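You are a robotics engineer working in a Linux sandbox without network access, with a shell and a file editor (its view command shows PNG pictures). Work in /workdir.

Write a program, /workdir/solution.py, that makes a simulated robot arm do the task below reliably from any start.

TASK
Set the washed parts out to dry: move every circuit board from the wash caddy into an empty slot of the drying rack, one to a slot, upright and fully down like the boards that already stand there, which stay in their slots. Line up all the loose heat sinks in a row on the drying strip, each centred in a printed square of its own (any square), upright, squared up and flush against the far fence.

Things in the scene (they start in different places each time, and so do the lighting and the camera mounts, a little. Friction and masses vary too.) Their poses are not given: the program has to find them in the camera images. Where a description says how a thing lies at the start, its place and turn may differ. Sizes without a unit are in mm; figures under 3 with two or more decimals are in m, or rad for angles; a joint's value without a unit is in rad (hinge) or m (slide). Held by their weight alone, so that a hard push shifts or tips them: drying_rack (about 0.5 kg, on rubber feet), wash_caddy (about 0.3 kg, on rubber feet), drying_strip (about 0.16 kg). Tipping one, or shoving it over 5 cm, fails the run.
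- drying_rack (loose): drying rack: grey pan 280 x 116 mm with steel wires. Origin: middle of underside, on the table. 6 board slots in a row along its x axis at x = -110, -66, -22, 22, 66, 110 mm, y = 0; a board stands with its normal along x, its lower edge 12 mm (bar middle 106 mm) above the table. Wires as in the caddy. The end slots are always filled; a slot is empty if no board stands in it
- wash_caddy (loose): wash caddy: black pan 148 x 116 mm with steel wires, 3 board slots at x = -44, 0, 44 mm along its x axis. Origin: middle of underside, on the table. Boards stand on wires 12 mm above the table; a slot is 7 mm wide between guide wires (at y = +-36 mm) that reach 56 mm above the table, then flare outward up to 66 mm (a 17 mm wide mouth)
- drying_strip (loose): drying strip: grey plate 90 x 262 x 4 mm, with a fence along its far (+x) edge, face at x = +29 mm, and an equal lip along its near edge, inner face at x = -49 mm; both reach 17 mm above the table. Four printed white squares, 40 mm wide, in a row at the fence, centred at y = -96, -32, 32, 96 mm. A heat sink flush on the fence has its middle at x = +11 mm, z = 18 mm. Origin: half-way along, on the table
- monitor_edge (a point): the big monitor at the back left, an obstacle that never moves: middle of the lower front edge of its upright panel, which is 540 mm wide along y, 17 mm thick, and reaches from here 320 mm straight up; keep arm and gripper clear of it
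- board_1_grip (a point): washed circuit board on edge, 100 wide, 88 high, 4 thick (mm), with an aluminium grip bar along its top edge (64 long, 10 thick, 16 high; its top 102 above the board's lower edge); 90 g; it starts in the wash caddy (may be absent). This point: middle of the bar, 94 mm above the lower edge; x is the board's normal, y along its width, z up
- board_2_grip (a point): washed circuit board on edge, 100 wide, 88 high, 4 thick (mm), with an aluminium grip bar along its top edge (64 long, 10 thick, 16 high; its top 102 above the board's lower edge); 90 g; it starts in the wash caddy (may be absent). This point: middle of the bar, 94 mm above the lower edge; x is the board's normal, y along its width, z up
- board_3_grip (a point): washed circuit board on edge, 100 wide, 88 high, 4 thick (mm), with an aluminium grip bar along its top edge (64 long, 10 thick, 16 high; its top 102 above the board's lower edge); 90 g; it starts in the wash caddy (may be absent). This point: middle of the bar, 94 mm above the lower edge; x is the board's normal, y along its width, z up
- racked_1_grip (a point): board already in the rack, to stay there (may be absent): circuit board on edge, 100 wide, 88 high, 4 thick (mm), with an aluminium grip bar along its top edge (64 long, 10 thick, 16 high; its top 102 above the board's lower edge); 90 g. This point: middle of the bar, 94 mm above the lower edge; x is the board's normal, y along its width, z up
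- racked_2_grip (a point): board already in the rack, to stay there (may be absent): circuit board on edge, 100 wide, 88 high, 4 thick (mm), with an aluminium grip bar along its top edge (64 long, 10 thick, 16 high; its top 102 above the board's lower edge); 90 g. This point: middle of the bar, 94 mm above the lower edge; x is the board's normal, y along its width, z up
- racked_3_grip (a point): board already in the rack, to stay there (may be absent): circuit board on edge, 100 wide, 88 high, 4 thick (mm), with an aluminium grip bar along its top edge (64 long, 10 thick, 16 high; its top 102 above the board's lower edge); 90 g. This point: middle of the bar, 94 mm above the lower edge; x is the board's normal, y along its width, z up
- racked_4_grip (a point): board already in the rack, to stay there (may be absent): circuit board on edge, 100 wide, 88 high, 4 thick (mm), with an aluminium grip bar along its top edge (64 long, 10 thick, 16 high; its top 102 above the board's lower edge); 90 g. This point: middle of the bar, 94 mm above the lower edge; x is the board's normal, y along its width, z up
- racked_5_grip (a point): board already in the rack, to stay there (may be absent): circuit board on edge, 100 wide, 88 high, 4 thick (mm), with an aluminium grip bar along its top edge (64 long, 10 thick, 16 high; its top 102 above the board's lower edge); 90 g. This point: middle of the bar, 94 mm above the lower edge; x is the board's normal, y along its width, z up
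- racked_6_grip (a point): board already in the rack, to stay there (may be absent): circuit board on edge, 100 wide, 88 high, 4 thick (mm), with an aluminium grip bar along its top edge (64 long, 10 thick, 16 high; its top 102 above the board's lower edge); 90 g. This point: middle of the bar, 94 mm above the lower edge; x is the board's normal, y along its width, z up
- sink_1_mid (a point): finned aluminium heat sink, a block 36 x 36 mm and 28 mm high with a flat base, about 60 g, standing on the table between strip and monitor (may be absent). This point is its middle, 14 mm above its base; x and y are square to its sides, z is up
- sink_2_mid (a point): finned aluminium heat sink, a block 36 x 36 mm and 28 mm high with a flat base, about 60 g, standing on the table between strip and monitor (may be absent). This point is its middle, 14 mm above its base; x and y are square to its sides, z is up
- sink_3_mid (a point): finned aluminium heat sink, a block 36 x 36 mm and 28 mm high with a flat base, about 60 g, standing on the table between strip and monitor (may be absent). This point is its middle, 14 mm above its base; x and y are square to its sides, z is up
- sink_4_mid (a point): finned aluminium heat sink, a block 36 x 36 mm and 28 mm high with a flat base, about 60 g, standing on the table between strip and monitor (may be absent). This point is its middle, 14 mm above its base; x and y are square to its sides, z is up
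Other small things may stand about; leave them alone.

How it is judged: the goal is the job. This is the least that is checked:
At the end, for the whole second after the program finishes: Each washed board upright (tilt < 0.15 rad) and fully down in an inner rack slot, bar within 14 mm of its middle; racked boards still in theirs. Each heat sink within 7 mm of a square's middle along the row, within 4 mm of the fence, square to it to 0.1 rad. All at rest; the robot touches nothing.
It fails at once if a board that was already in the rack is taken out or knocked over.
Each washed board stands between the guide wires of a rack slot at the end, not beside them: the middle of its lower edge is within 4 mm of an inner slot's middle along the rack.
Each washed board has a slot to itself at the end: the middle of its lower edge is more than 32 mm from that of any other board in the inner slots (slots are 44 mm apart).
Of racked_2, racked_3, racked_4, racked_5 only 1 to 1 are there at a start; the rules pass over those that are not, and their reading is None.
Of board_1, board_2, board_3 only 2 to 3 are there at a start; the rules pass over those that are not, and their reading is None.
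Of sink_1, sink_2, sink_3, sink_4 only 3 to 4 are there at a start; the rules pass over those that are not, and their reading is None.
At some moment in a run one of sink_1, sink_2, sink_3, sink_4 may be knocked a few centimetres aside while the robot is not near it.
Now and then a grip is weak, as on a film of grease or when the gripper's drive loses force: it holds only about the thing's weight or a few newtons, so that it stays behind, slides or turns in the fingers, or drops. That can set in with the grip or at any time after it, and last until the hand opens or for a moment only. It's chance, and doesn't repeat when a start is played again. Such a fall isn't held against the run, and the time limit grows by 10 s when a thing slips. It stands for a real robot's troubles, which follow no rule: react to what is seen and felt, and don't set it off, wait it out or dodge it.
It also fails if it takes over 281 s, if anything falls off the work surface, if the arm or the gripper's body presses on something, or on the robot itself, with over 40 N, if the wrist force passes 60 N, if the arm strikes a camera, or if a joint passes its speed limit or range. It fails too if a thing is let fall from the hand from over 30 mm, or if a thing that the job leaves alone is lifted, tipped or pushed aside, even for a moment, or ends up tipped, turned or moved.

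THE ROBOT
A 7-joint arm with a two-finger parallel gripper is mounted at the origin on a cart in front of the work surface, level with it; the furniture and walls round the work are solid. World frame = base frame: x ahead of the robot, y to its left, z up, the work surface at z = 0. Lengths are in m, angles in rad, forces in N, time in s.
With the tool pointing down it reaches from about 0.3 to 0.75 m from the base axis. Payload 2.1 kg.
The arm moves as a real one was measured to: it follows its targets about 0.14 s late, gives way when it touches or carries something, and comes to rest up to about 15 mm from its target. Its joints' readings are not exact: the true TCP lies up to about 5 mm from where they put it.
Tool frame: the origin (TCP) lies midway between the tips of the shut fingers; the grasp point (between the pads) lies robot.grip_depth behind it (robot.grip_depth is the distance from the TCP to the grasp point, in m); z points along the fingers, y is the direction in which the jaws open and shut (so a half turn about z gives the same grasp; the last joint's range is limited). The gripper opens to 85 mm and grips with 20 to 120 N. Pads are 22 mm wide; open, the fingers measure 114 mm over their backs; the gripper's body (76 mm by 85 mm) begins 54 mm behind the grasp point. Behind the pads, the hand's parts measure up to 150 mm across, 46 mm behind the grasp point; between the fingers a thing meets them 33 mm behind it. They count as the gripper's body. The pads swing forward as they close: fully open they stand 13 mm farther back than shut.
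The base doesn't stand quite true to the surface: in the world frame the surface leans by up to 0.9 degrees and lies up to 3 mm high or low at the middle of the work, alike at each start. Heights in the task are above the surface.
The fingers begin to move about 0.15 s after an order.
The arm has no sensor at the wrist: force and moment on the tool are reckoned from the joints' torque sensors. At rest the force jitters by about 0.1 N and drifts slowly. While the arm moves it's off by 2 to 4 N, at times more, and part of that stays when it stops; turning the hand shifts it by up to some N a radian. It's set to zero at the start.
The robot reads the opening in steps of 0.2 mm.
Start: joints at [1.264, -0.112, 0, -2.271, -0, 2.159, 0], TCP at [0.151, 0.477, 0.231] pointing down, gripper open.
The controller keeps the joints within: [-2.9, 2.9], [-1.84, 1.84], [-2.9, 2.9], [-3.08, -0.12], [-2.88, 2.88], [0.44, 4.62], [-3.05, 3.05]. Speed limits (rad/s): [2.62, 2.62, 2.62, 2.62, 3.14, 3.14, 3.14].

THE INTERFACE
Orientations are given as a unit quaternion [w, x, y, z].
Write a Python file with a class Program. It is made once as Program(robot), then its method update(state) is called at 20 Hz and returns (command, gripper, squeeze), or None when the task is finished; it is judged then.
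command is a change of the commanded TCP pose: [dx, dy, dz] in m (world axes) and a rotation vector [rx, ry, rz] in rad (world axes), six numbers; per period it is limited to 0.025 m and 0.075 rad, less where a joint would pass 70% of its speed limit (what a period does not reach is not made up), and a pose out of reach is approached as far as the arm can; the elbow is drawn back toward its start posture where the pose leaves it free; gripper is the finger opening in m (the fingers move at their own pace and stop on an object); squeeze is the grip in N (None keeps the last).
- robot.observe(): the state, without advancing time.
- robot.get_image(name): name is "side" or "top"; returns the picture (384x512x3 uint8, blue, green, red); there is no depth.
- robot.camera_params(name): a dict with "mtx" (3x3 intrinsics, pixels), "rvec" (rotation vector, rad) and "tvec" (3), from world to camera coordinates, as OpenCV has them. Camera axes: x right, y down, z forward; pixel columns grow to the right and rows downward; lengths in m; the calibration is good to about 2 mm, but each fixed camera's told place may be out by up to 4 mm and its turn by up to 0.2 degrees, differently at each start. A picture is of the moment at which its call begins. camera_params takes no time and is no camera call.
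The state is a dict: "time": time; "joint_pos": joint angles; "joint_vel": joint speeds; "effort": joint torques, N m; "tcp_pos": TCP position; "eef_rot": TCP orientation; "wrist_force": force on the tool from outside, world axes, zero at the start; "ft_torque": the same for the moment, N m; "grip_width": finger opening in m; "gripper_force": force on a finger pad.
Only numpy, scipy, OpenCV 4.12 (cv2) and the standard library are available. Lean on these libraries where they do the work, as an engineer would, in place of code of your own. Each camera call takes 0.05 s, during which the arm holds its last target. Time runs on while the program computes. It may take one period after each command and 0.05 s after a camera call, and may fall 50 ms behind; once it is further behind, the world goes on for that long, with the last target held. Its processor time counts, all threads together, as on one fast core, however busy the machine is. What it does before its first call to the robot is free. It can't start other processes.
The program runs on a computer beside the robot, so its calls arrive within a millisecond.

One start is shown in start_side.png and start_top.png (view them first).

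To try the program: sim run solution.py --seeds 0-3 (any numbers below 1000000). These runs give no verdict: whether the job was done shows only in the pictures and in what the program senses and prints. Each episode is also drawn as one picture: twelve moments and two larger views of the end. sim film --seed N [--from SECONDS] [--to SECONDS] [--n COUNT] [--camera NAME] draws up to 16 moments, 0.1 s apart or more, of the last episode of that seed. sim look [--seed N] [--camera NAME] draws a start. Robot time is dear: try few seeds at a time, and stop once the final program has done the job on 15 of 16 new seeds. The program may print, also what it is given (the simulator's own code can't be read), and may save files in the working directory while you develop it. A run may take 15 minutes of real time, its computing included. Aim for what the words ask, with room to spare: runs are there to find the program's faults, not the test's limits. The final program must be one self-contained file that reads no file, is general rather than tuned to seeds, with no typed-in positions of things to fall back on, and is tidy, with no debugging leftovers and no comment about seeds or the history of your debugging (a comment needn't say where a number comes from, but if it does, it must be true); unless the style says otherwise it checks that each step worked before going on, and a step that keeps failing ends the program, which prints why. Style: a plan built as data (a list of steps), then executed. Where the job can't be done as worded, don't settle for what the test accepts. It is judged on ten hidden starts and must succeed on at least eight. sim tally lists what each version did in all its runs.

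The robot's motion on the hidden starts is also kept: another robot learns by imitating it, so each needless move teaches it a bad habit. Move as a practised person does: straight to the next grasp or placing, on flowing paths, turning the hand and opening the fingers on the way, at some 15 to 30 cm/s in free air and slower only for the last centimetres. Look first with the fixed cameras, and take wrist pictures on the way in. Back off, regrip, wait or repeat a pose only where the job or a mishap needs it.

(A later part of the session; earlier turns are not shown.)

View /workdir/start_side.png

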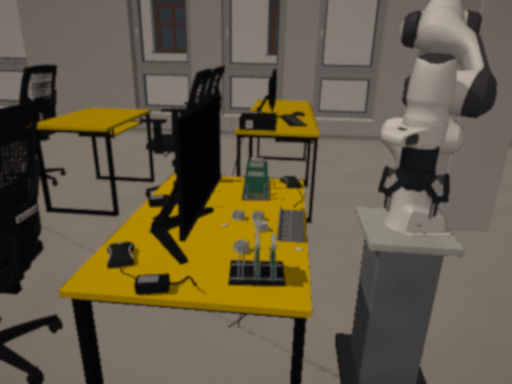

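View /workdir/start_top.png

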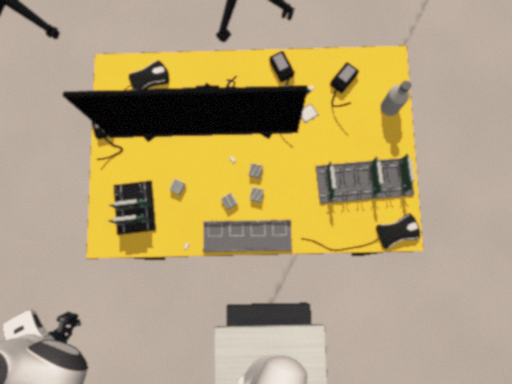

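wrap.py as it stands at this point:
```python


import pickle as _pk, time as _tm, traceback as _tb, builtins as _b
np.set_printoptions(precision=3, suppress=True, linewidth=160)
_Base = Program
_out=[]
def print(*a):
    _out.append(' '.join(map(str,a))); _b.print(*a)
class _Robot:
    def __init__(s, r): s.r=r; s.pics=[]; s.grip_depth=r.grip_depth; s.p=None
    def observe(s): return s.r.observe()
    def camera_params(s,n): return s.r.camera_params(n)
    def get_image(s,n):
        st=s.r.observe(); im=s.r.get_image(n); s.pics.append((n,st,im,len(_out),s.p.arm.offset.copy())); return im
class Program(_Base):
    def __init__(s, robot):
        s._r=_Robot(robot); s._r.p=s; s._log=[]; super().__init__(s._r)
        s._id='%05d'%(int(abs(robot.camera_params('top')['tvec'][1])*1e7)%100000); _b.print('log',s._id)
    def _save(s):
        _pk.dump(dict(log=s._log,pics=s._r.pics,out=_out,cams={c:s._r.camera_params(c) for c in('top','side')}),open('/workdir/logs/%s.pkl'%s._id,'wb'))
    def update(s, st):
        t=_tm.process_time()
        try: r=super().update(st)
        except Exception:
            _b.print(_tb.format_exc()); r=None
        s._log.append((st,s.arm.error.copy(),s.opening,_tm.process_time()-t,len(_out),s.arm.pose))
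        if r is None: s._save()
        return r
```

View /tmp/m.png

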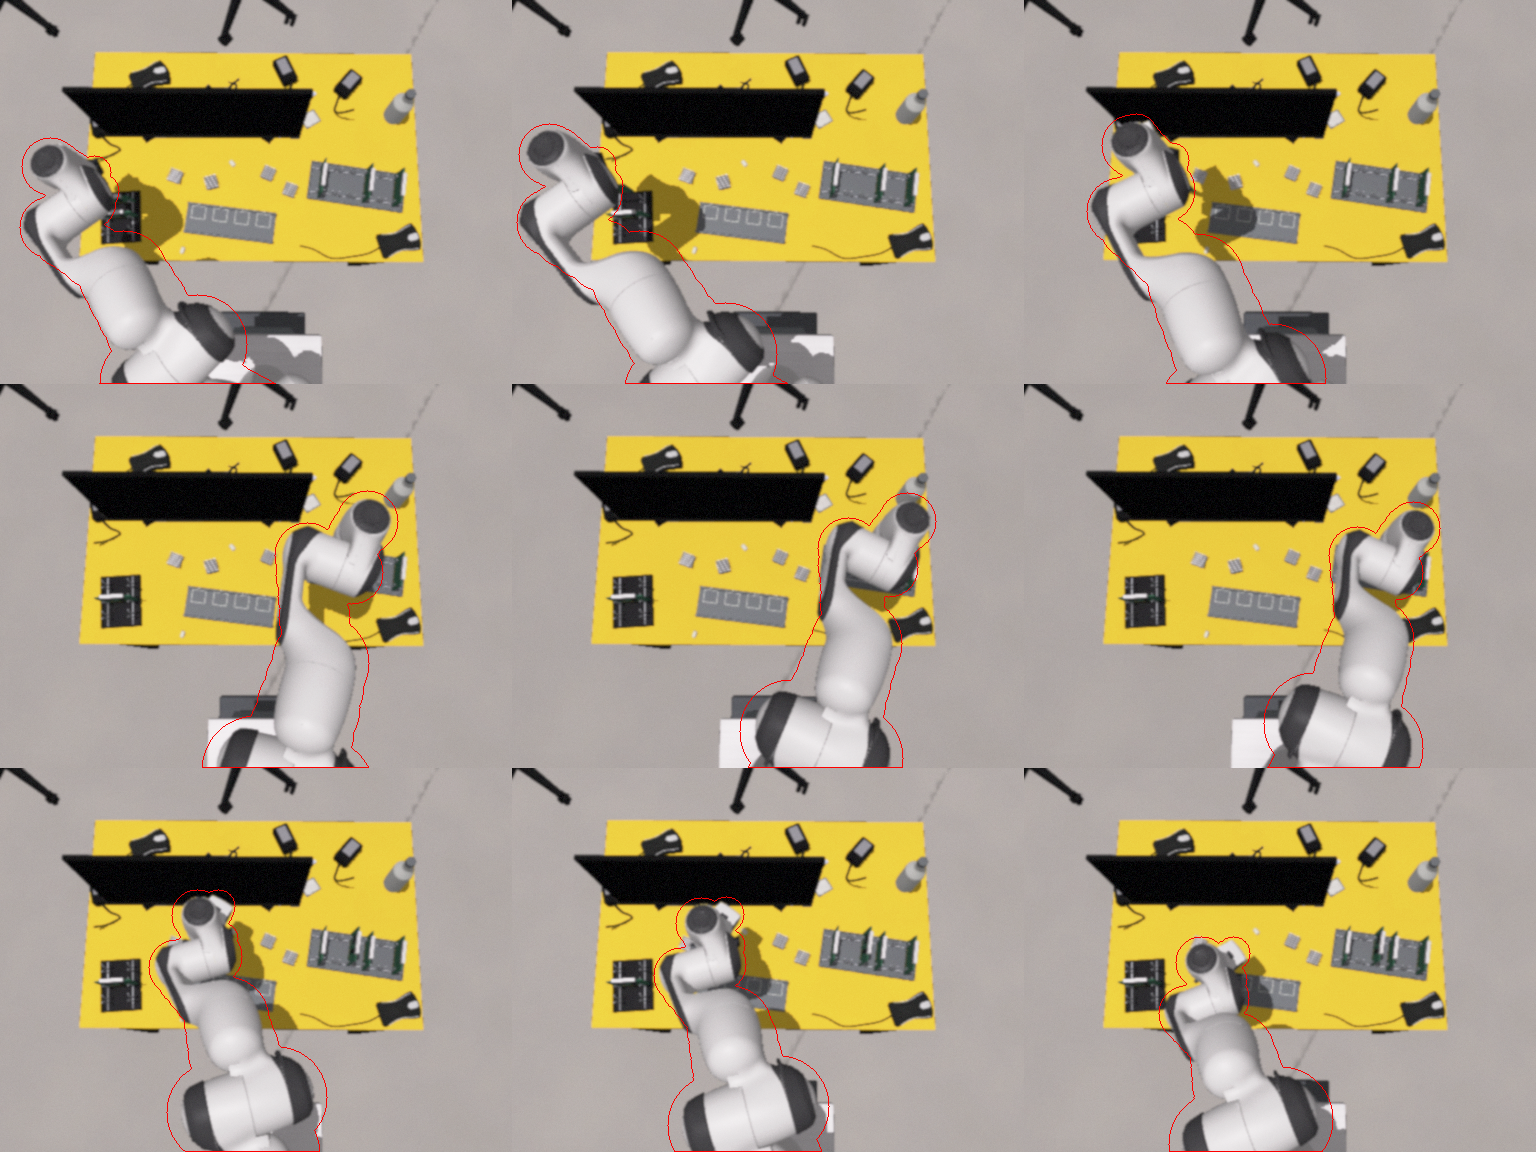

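```bash
cd /workdir; cat > go.sh <<'E'
cat solution.py wrap.py $2 > dev.py; sim run dev.py --seeds $1
E
time sh go.sh 0-3
```

```text
seed 0: ran (43.63 s, 0.08 s of it while the program computed)
  peaks (forces smoothed over 0.04 s; joint_speed as a share of its limit): {'wrist_N': 10.28, 'joint_speed': 0.41}
  printed:
    log 65861
    0.0 Step(action='pick_sink', target=array([ 0.566, -0.072, -0.368]))
      grasp 1.203092556501115 0.06 0.03205314767192049
    4.0 Step(action='line_up_sink', target=0)
      sink down True -1.057734240876733 [ 1.044  0.656 -4.375] [ 4.226 -1.099]
    7.0 Step(action='pick_board', target=2)
    10.4 Step(action='rack_board', target=1)
      board down True 0.46504069352279465 [   -0.281    -0.624 -1571.573] [ 2.19  -1.742]
    15.8 Step(action='pick_sink', target=array([ 0.616, -0.008, -0.416]))
      grasp -0.41600554418950453 0.06 0.03552926527695223
    18.8 Step(action='line_up_sink', target=1)
      sink down True -1.0737735286588113 [ 0.631 -0.355  1.922] [ 5.607 -1.672]
    21.2 Step(action='pick_board', target=1)
    24.4 Step(action='rack_board', target=3)
      board down True 3.3951529240946603 [   -0.198    -1.05  -1571.023] [ 2.747 -2.026]
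    29.4 Step(action='pick_sink', target=array([0.588, 0.16 , 0.258]))
      grasp 0.26228371621140734 0.06 0.03209667162756634
    32.6 Step(action='line_up_sink', target=2)
      sink down True -0.7639904168450575 [ 1.566  0.628 -4.796] [ 5.598 -1.275]
    35.1 Step(action='pick_sink', target=array([ 0.606,  0.267, -0.347]))
      grasp -0.3468348056659618 0.06 0.043787534731582055
    37.6 Step(action='line_up_sink', target=3)
      sink down True -2.1910148041871387 [ 1.069 -0.237 -0.32 ] [ 5.538 -1.241]
    40.2 Step(action='inspect', target=None)
seed 1: ran (44.78 s, 0.07 s of it while the program computed)
  peaks (forces smoothed over 0.04 s; joint_speed as a share of its limit): {'wrist_N': 11.4, 'joint_speed': 0.5}
  printed:
    log 57962
    0.0 Step(action='pick_board', target=2)
    3.0 Step(action='rack_board', target=2)
      board down True 0.26260018159113274 [   -1.455    -0.782 -1570.378] [-3.013  2.135]
    7.8 Step(action='pick_sink', target=array([ 0.542,  0.035, -1.115]))
      grasp 0.43697355181299485 0.06 0.03421303931137946
    10.8 Step(action='line_up_sink', target=0)
      sink down True -0.47946169434976216 [ 2.114 -0.117 -0.23 ] [-0.321  1.1  ]
    13.3 Step(action='pick_board', target=1)
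    16.4 Step(action='rack_board', target=3)
      board down True 0.8365160946624678 [   -1.702    -0.95  -1571.408] [-2.543  1.853]
    21.1 Step(action='pick_sink', target=array([0.569, 0.137, 0.042]))
      grasp -1.5259881273817746 0.06 0.03747646410905967
    24.3 Step(action='line_up_sink', target=1)
      sink down True -0.8459831732413499 [ 1.652 -0.542  4.466] [-0.03   1.634]
    27.6 Step(action='pick_board', target=0)
    30.6 Step(action='rack_board', target=4)
      board down True 0.2856848135040502 [   -2.02     -0.812 -1572.93 ] [-1.751  1.644]
    35.3 Step(action='pick_sink', target=array([ 0.557,  0.206, -0.268]))
      grasp -0.27021379001929136 0.06 0.010387155243249672
    38.5 Step(action='line_up_sink', target=2)
      sink down True -0.8909285812850123 [ 1.578 -0.275  0.733] [0.359 2.411]
    41.1 Step(action='inspect', target=None)
seed 2: ran (42.74 s, 0.09 s of it while the program computed)
  peaks (forces smoothed over 0.04 s; joint_speed as a share of its limit): {'wrist_N': 7.89, 'joint_speed': 0.37}
  printed:
    log 98358
    0.0 Step(action='pick_sink', target=array([ 0.588, -0.06 ,  0.28 ]))
      grasp -1.2910390024615894 0.06 0.031389655541753755
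    4.0 Step(action='line_up_sink', target=0)
      sink down True -1.3935209003978175 [1.19  0.045 1.875] [ 4.815 -2.012]
    6.9 Step(action='pick_board', target=2)
    9.9 Step(action='rack_board', target=1)
      board down True 0.846805134245468 [   -0.586    -0.481 -1571.729] [ 2.29  -1.095]
    15.1 Step(action='pick_sink', target=array([ 0.586,  0.029, -0.337]))
      grasp -0.3374522202153919 0.06 0.045622169856113316
    18.2 Step(action='line_up_sink', target=1)
      sink down True -0.778888546219457 [ 1.841 -0.144  1.679] [ 6.511 -1.925]
    20.7 Step(action='pick_board', target=1)
    23.7 Step(action='rack_board', target=3)
      board down True 0.45097185743936397 [   -0.763    -0.49  -1571.521] [ 2.859 -1.761]
    28.6 Step(action='pick_sink', target=array([ 0.579,  0.173, -0.166]))
      grasp -0.16665354597376345 0.06 0.011505397798905997
    31.8 Step(action='line_up_sink', target=2)
      sink down True -0.958971048644685 [ 2.046 -0.162 -1.119] [ 6.26  -1.317]
    34.3 Step(action='pick_sink', target=array([ 0.594,  0.247, -0.226]))
      grasp -0.22544811454509991 0.06 0.04040193078340757
    36.7 Step(action='line_up_sink', target=3)
      sink down True -1.1722363067716604 [ 1.696 -0.126 -1.323] [ 6.36  -0.657]
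    39.3 Step(action='inspect', target=None)
seed 3: ran (50.59 s, 0.09 s of it while the program computed)
  peaks (forces smoothed over 0.04 s; joint_speed as a share of its limit): {'wrist_N': 11.86, 'joint_speed': 0.42}
  printed:
    log 89029
    0.0 Step(action='pick_sink', target=array([ 0.596, -0.02 , -0.325]))
      grasp -0.32531231500060737 0.06 0.04279234168279177
    3.9 Step(action='line_up_sink', target=0)
      sink down True -0.9307296649848223 [ 1.203 -0.182  1.129] [ 3.401 -5.263]
    6.3 Step(action='pick_board', target=2)
    9.6 Step(action='rack_board', target=1)
      board down True 0.7695255249074301 [   -0.32     -0.76  -1571.796] [ 1.238 -4.48 ]
    14.9 Step(action='pick_sink', target=array([ 0.522,  0.027, -0.294]))
      grasp -0.2929033206935007 0.06 0.032635405914266606
    18.0 Step(action='line_up_sink', target=1)
      sink down True -0.7076850225193748 [ 1.431  0.464 -1.429] [ 3.954 -3.462]
    20.4 Step(action='pick_board', target=1)
    23.4 Step(action='rack_board', target=2)
      board down True 0.6138591406694149 [   -0.436    -0.956 -1571.585] [ 1.042 -4.729]
    28.5 Step(action='pick_sink', target=array([ 0.54 ,  0.131, -0.257]))
      grasp -0.2588808743782656 0.06 0.04620506785641597
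    31.8 Step(action='line_up_sink', target=2)
      sink down True -4.866846016488829 [  98.421   37.783 -269.963] [ 3.205 -4.02 ]
    32.2 Step(action='pick_board', target=0)
    35.0 Step(action='rack_board', target=3)
      board down True 0.3270742171640195 [   -0.325    -1.167 -1570.549] [ 1.954 -4.87 ]
    40.2 Step(action='pick_sink', target=array([0.577, 0.239, 0.054]))
      grasp -1.4936402667623738 0.06 0.023485924511721754
    43.9 Step(action='line_up_sink', target=3)
      sink down True -1.3585626425666013 [ 2.22  -0.346  4.85 ] [ 2.596 -2.786]
    47.2 Step(action='inspect', target=None)
seed 0 drawn, picture: /workdir/pics/film_16_0.png
seed 1 drawn, picture: /workdir/pics/film_16_1.png
seed 2 drawn, picture: /workdir/pics/film_16_2.png
seed 3 drawn, picture: /workdir/pics/film_16_3.png
4 run

real	1m24.311s
user	0m0.026s
sys	0m0.004s
```

```bash
cd /workdir; cat > ends.py <<'E'
import cv2,sys,numpy as np
o=[cv2.resize(cv2.imread(f)[675+130:675+330,110:510],None,fx=2.2,fy=2.2,interpolation=cv2.INTER_CUBIC) for f in sys.argv[1:]]
for i,f in zip(o,sys.argv[1:]): cv2.putText(i,f[10:-4],(5,20),0,.7,(0,0,255),2)
if len(o)%2:o.append(o[0]*0)
cv2.imwrite('/tmp/e.png',np.vstack([np.hstack(o[i:i+2]) for i in range(0,len(o),2)]))
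E
python3 ends.py pics/film_16_*; cat > tr.py <<'E'
import pickle,sys,numpy as np
np.set_printoptions(precision=1,suppress=True,linewidth=170,floatmode='fixed')
d=pickle.load(open('logs/%s.pkl'%sys.argv[1],'rb'));a,b=map(float,sys.argv[2:4]);k=int(sys.argv[4]) if len(sys.argv)>4 else 1
for st,e,g,c,n,p in d['log'][::k]:
    if a<=st['time']<=b: print('%.2f'%st['time'],p[:4]*1e3,e[:3]*1e3,st['wrist_force'],'%.0f %.1f %.1f %dms'%(g*1e3,st['grip_width']*1e3,st['gripper_force'],c*1e3))
E
python3 tr.py 89029 30.4 32.4;echo; python3 tr.py 65861 26.5 29.6 2
```

View /tmp/e.png

```text
30.44 [ 548.9   19.5  132.9 -184.5] [ 0.4  0.5 -1.0] [ 1.0 -4.2 -1.0] 60 60.1 0.0 0ms
30.49 [ 547.2   33.3  130.8 -194.1] [ 0.9  0.6 -1.9] [-0.0 -4.0 -1.9] 60 60.1 0.0 0ms
30.54 [ 545.2   47.3  127.2 -203.2] [ 1.8  0.6 -3.4] [-0.6 -4.8 -1.0] 60 60.1 0.0 0ms
30.59 [ 543.3   61.1  121.6 -211.6] [ 2.5  0.4 -4.9] [-0.5 -2.9 -0.2] 60 60.1 0.0 1ms
30.64 [ 541.7   74.4  113.6 -219.6] [ 3.0  0.2 -5.7] [-0.8 -2.1  0.8] 60 60.1 0.0 0ms
30.69 [ 539.9   99.1   90.9 -233.9] [ 2.9 -1.4 -3.9] [-0.2 -3.1  1.1] 60 60.1 0.0 8ms
30.79 [ 536.9  115.6   65.1 -243.2] [ 4.4 -0.7  0.5] [-0.4 -0.7 -0.9] 60 60.1 0.0 4ms
30.89 [ 535.9  121.3   53.6 -247.5] [ 4.9 -0.3  2.2] [-0.7 -2.5 -0.9] 60 60.1 0.0 0ms
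30.94 [ 535.5  126.0   44.2 -253.1] [ 4.9 -0.7  2.8] [ 0.0 -2.8 -0.5] 60 60.1 0.0 0ms
30.99 [ 535.7  130.2   36.8 -257.2] [ 4.5 -2.0  2.7] [-0.6 -1.8 -1.0] 60 60.1 0.0 0ms
31.04 [ 535.8  133.4   31.2 -257.9] [ 4.3 -3.5  2.3] [-0.0 -1.8 -1.4] 60 60.1 0.0 0ms
31.09 [ 536.0  135.1   26.9 -257.3] [ 4.0 -4.4  1.5] [ 0.4 -1.2 -1.5] 60 60.1 0.0 0ms
31.14 [ 536.9  135.1   23.6 -257.7] [ 3.1 -4.2  0.4] [ 0.7 -1.7 -1.0] 60 60.1 0.0 0ms
31.19 [ 538.1  133.8   20.8 -259.4] [ 1.9 -2.8 -0.7] [ 0.4 -1.8 -0.2] 60 60.1 0.0 0ms
31.24 [ 538.9  131.8   18.1 -261.8] [ 1.1 -0.8 -1.5] [ 0.2 -2.4 -0.8] 60 60.1 0.0 0ms
31.29 [ 538.8  130.2   15.4 -264.0] [ 1.2  0.8 -1.7] [-0.1 -2.2 -1.2] 60 60.1 0.0 0ms
31.34 [ 538.4  129.5   13.0 -265.0] [ 1.6  1.5 -1.4] [-0.0 -2.5 -0.9] 60 60.1 0.0 0ms
31.39 [ 538.1  129.9   11.1 -264.4] [ 1.9  1.1 -0.9] [-0.1 -2.6 -1.4] 0 60.1 0.0 0ms
31.44 [ 538.1  130.9    9.8 -262.9] [ 1.8  0.1 -0.4] [ 0.1 -2.6 -1.3] 0 60.1 0.0 0ms
31.49 [ 538.3  131.9    9.2 -261.3] [ 1.7 -0.9 -0.2] [-0.1 -2.1 -1.5] 0 60.1 0.0 0ms
31.54 [ 538.7  132.4    9.4 -260.4] [ 1.3 -1.4 -0.4] [-0.3 -2.1 -1.7] 0 60.1 0.0 0ms
31.59 [ 539.4  132.3    9.7 -260.6] [ 0.6 -1.3 -0.7] [-0.5 -2.3 -1.2] 0 54.1 0.0 0ms
31.64 [ 540.0  131.7   10.0 -261.5] [ 0.0 -0.7 -1.0] [-0.5 -2.7 -1.6] 0 46.9 0.0 0ms
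31.69 [ 540.3  131.0   10.0 -262.5] [-0.3 -0.0 -1.0] [-0.5 -1.0 -0.8] 0 39.2 0.8 0ms
31.74 [ 540.9  130.8   10.7 -262.9] [-0.9  0.2 -1.7] [ 0.1 -2.1 -0.5] 0 35.0 51.6 0ms
31.79 [ 541.5  131.1   11.1 -262.7] [-1.5 -0.1 -2.1] [-0.2 -2.7 -2.1] 0 35.0 51.6 0ms
31.84 [ 541.2  131.3   10.8 -262.2] [-1.3 -0.3 -1.8] [-0.5 -2.8 -2.0] 0 35.0 51.6 0ms
31.89 [ 540.4  130.9   10.3 -261.7] [ 0.5  0.5 -0.0] [-2.6 -3.7 11.1] 48 35.0 53.5 8ms
31.99 [ 540.4  130.9   10.3 -259.9] [ 0.5  0.4 -0.1] [-0.3 -2.9  0.7] 48 35.0 52.1 0ms
32.04 [ 540.6  131.1   10.4 -239.9] [ 0.3  0.3 -0.2] [-0.3 -2.5 -2.1] 48 35.0 51.7 0ms
32.09 [ 540.7  131.3   10.5 -200.5] [ 0.2  0.1 -0.3] [-0.8 -2.5 -2.9] 48 35.0 51.7 0ms
32.14 [ 540.6  131.6   10.5 -147.9] [ 0.2 -0.3 -0.3] [ 0.3 -3.9 -1.5] 48 40.7 0.0 0ms
32.19 [540.6 132.1  10.6 -86.9] [ 0.3 -0.8 -0.4] [-0.2 -1.7 -2.8] 48 47.2 0.0 1ms
32.24 [540.5 132.9  10.7 -25.6] [ 0.4 -1.6 -0.5] [-0.2 -2.5 -2.6] 48 48.0 0.0 0ms
32.29 [540.5 133.2  10.9   4.6] [ 0.4 -1.9 -0.6] [-1.5 -2.0 -2.9] 48 48.0 0.0 0ms
32.34 [540.9 132.4  10.9   5.7] [ 0.0 -1.1 -0.7] [-1.5 -3.0 -3.1] 48 48.0 0.0 0ms
32.39 [541.1 131.8  11.0   5.0] [-0.3 -0.4 -0.5] [-1.7 -3.0 -2.8] 48 48.0 0.0 0ms

26.53 [533.3  86.0 224.9 750.8] [ 0.3 -0.4  0.0] [ 1.7  1.2 -1.6] 0 8.9 55.6 0ms
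26.63 [537.2  57.5 224.9 675.6] [0.5 0.4 0.0] [ 2.2 -0.3 -2.4] 0 8.9 55.7 0ms
26.73 [539.6  29.7 224.8 600.4] [2.2 0.5 0.1] [ 3.3 -1.6 -2.3] 0 8.9 55.7 0ms
26.83 [540.9   2.7 225.1 526.1] [ 5.0 -0.3 -0.2] [ 2.7 -1.8 -2.0] 0 8.9 55.7 1ms
26.93 [544.0 -24.0 226.5 451.7] [ 5.9 -1.3 -1.6] [ 2.6  0.2 -2.2] 0 8.9 55.7 0ms
27.03 [550.2 -51.7 227.6 377.0] [ 3.7 -1.3 -2.7] [ 4.1 -0.9 -1.2] 0 8.9 55.7 0ms
27.13 [555.6 -79.9 226.3 302.2] [ 2.4 -0.8 -1.4] [ 3.5 -2.3 -1.6] 0 8.9 55.7 0ms
27.23 [ 560.7 -107.4  224.3  227.5] [ 1.4 -0.9  0.6] [ 4.4 -1.4 -2.5] 0 8.9 55.7 0ms
27.33 [ 565.7 -135.0  223.9  153.1] [ 0.5 -1.0  1.0] [ 4.2 -2.2 -3.1] 0 8.9 55.7 0ms
27.43 [ 569.7 -162.5  224.6   78.7] [ 0.5 -1.2 -0.0] [ 4.3 -2.8  0.4] 0 8.9 55.7 0ms
27.53 [ 575.0 -202.0  219.8  -24.7] [ 1.0 -0.5 -2.4] [ 3.8 -3.4  1.0] 0 8.9 55.8 8ms
27.68 [ 575.8 -221.7  208.6  -78.1] [ 3.2 -1.2 -4.3] [ 2.8 -4.7 -0.7] 0 8.9 55.8 0ms
27.78 [ 580.6 -245.8  176.0 -136.6] [1.1 4.5 1.5] [ 3.2 -6.0  1.4] 0 8.9 55.8 4ms
27.93 [ 580.7 -252.5  153.6 -149.7] [1.7 6.5 8.3] [ 2.5 -6.9 -2.5] 0 8.9 55.7 0ms
28.03 [ 584.6 -250.5  143.0 -149.3] [-2.1  3.4  7.9] [ 3.0 -6.1 -1.5] 0 8.9 55.7 0ms
28.13 [ 586.9 -247.9  141.7 -144.9] [-4.3  0.7  1.3] [ 3.3 -5.3 -0.2] 0 8.9 55.7 0ms
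28.23 [ 586.5 -248.7  139.1 -147.1] [-3.9  1.5 -3.1] [ 3.9 -5.9 -0.1] 0 8.9 55.7 0ms
28.33 [ 583.6 -249.3  131.8 -150.9] [-1.0  2.1 -2.8] [ 4.7 -6.2  0.7] 0 8.9 55.7 0ms
28.43 [ 582.0 -247.8  122.8 -150.3] [ 0.6  0.5 -0.8] [ 4.1 -6.3 -0.2] 0 8.9 55.8 0ms
28.53 [ 583.6 -247.7  115.4 -148.9] [-1.1  0.4 -0.4] [ 4.9 -7.0  0.0] 0 8.9 55.8 0ms
28.63 [ 583.7 -247.8  108.7 -149.1] [-1.2  0.6 -0.7] [ 5.8 -6.4 -0.2] 0 8.9 55.8 0ms
28.73 [ 583.4 -247.9  102.2 -149.7] [-0.9  0.6 -0.6] [ 5.2 -5.4 -0.5] 0 8.9 55.8 0ms
28.83 [ 583.2 -247.7   96.6 -149.6] [-0.6  0.4 -0.2] [ 4.1 -5.4 -0.9] 0 8.9 55.8 0ms
28.93 [ 583.0 -247.6   93.1 -147.9] [-0.4  0.4 -0.2] [ 4.1 -6.3  0.0] 0 8.9 55.8 0ms
29.03 [ 583.5 -247.6   91.4 -148.1] [-1.0  0.4 -1.2] [ 3.2 -6.2  3.6] 0 8.9 56.3 0ms
29.13 [ 583.5 -247.9   91.4 -148.8] [ 0.0  0.3 -0.1] [ 3.0 -6.1  6.4] 30 8.9 56.7 19ms
29.28 [ 583.9 -246.9   91.3 -149.9] [-0.3 -0.7 -0.0] [ 3.8 -5.7 -0.7] 30 14.9 0.0 0ms
29.38 [ 584.4 -245.4   91.0 -148.6] [-0.8 -2.2  0.3] [ 4.1 -5.8 -0.2] 30 29.2 0.0 2ms
29.48 [ 583.8 -246.3   90.7 -149.1] [-0.3 -1.3  0.5] [ 4.6 -5.7 -0.4] 30 29.9 0.0 0ms
29.58 [ 583.3 -247.4   90.6 -149.5] [ 0.2 -0.2  0.9] [ 3.6 -5.0 -0.7] 30 29.9 0.0 0ms
```

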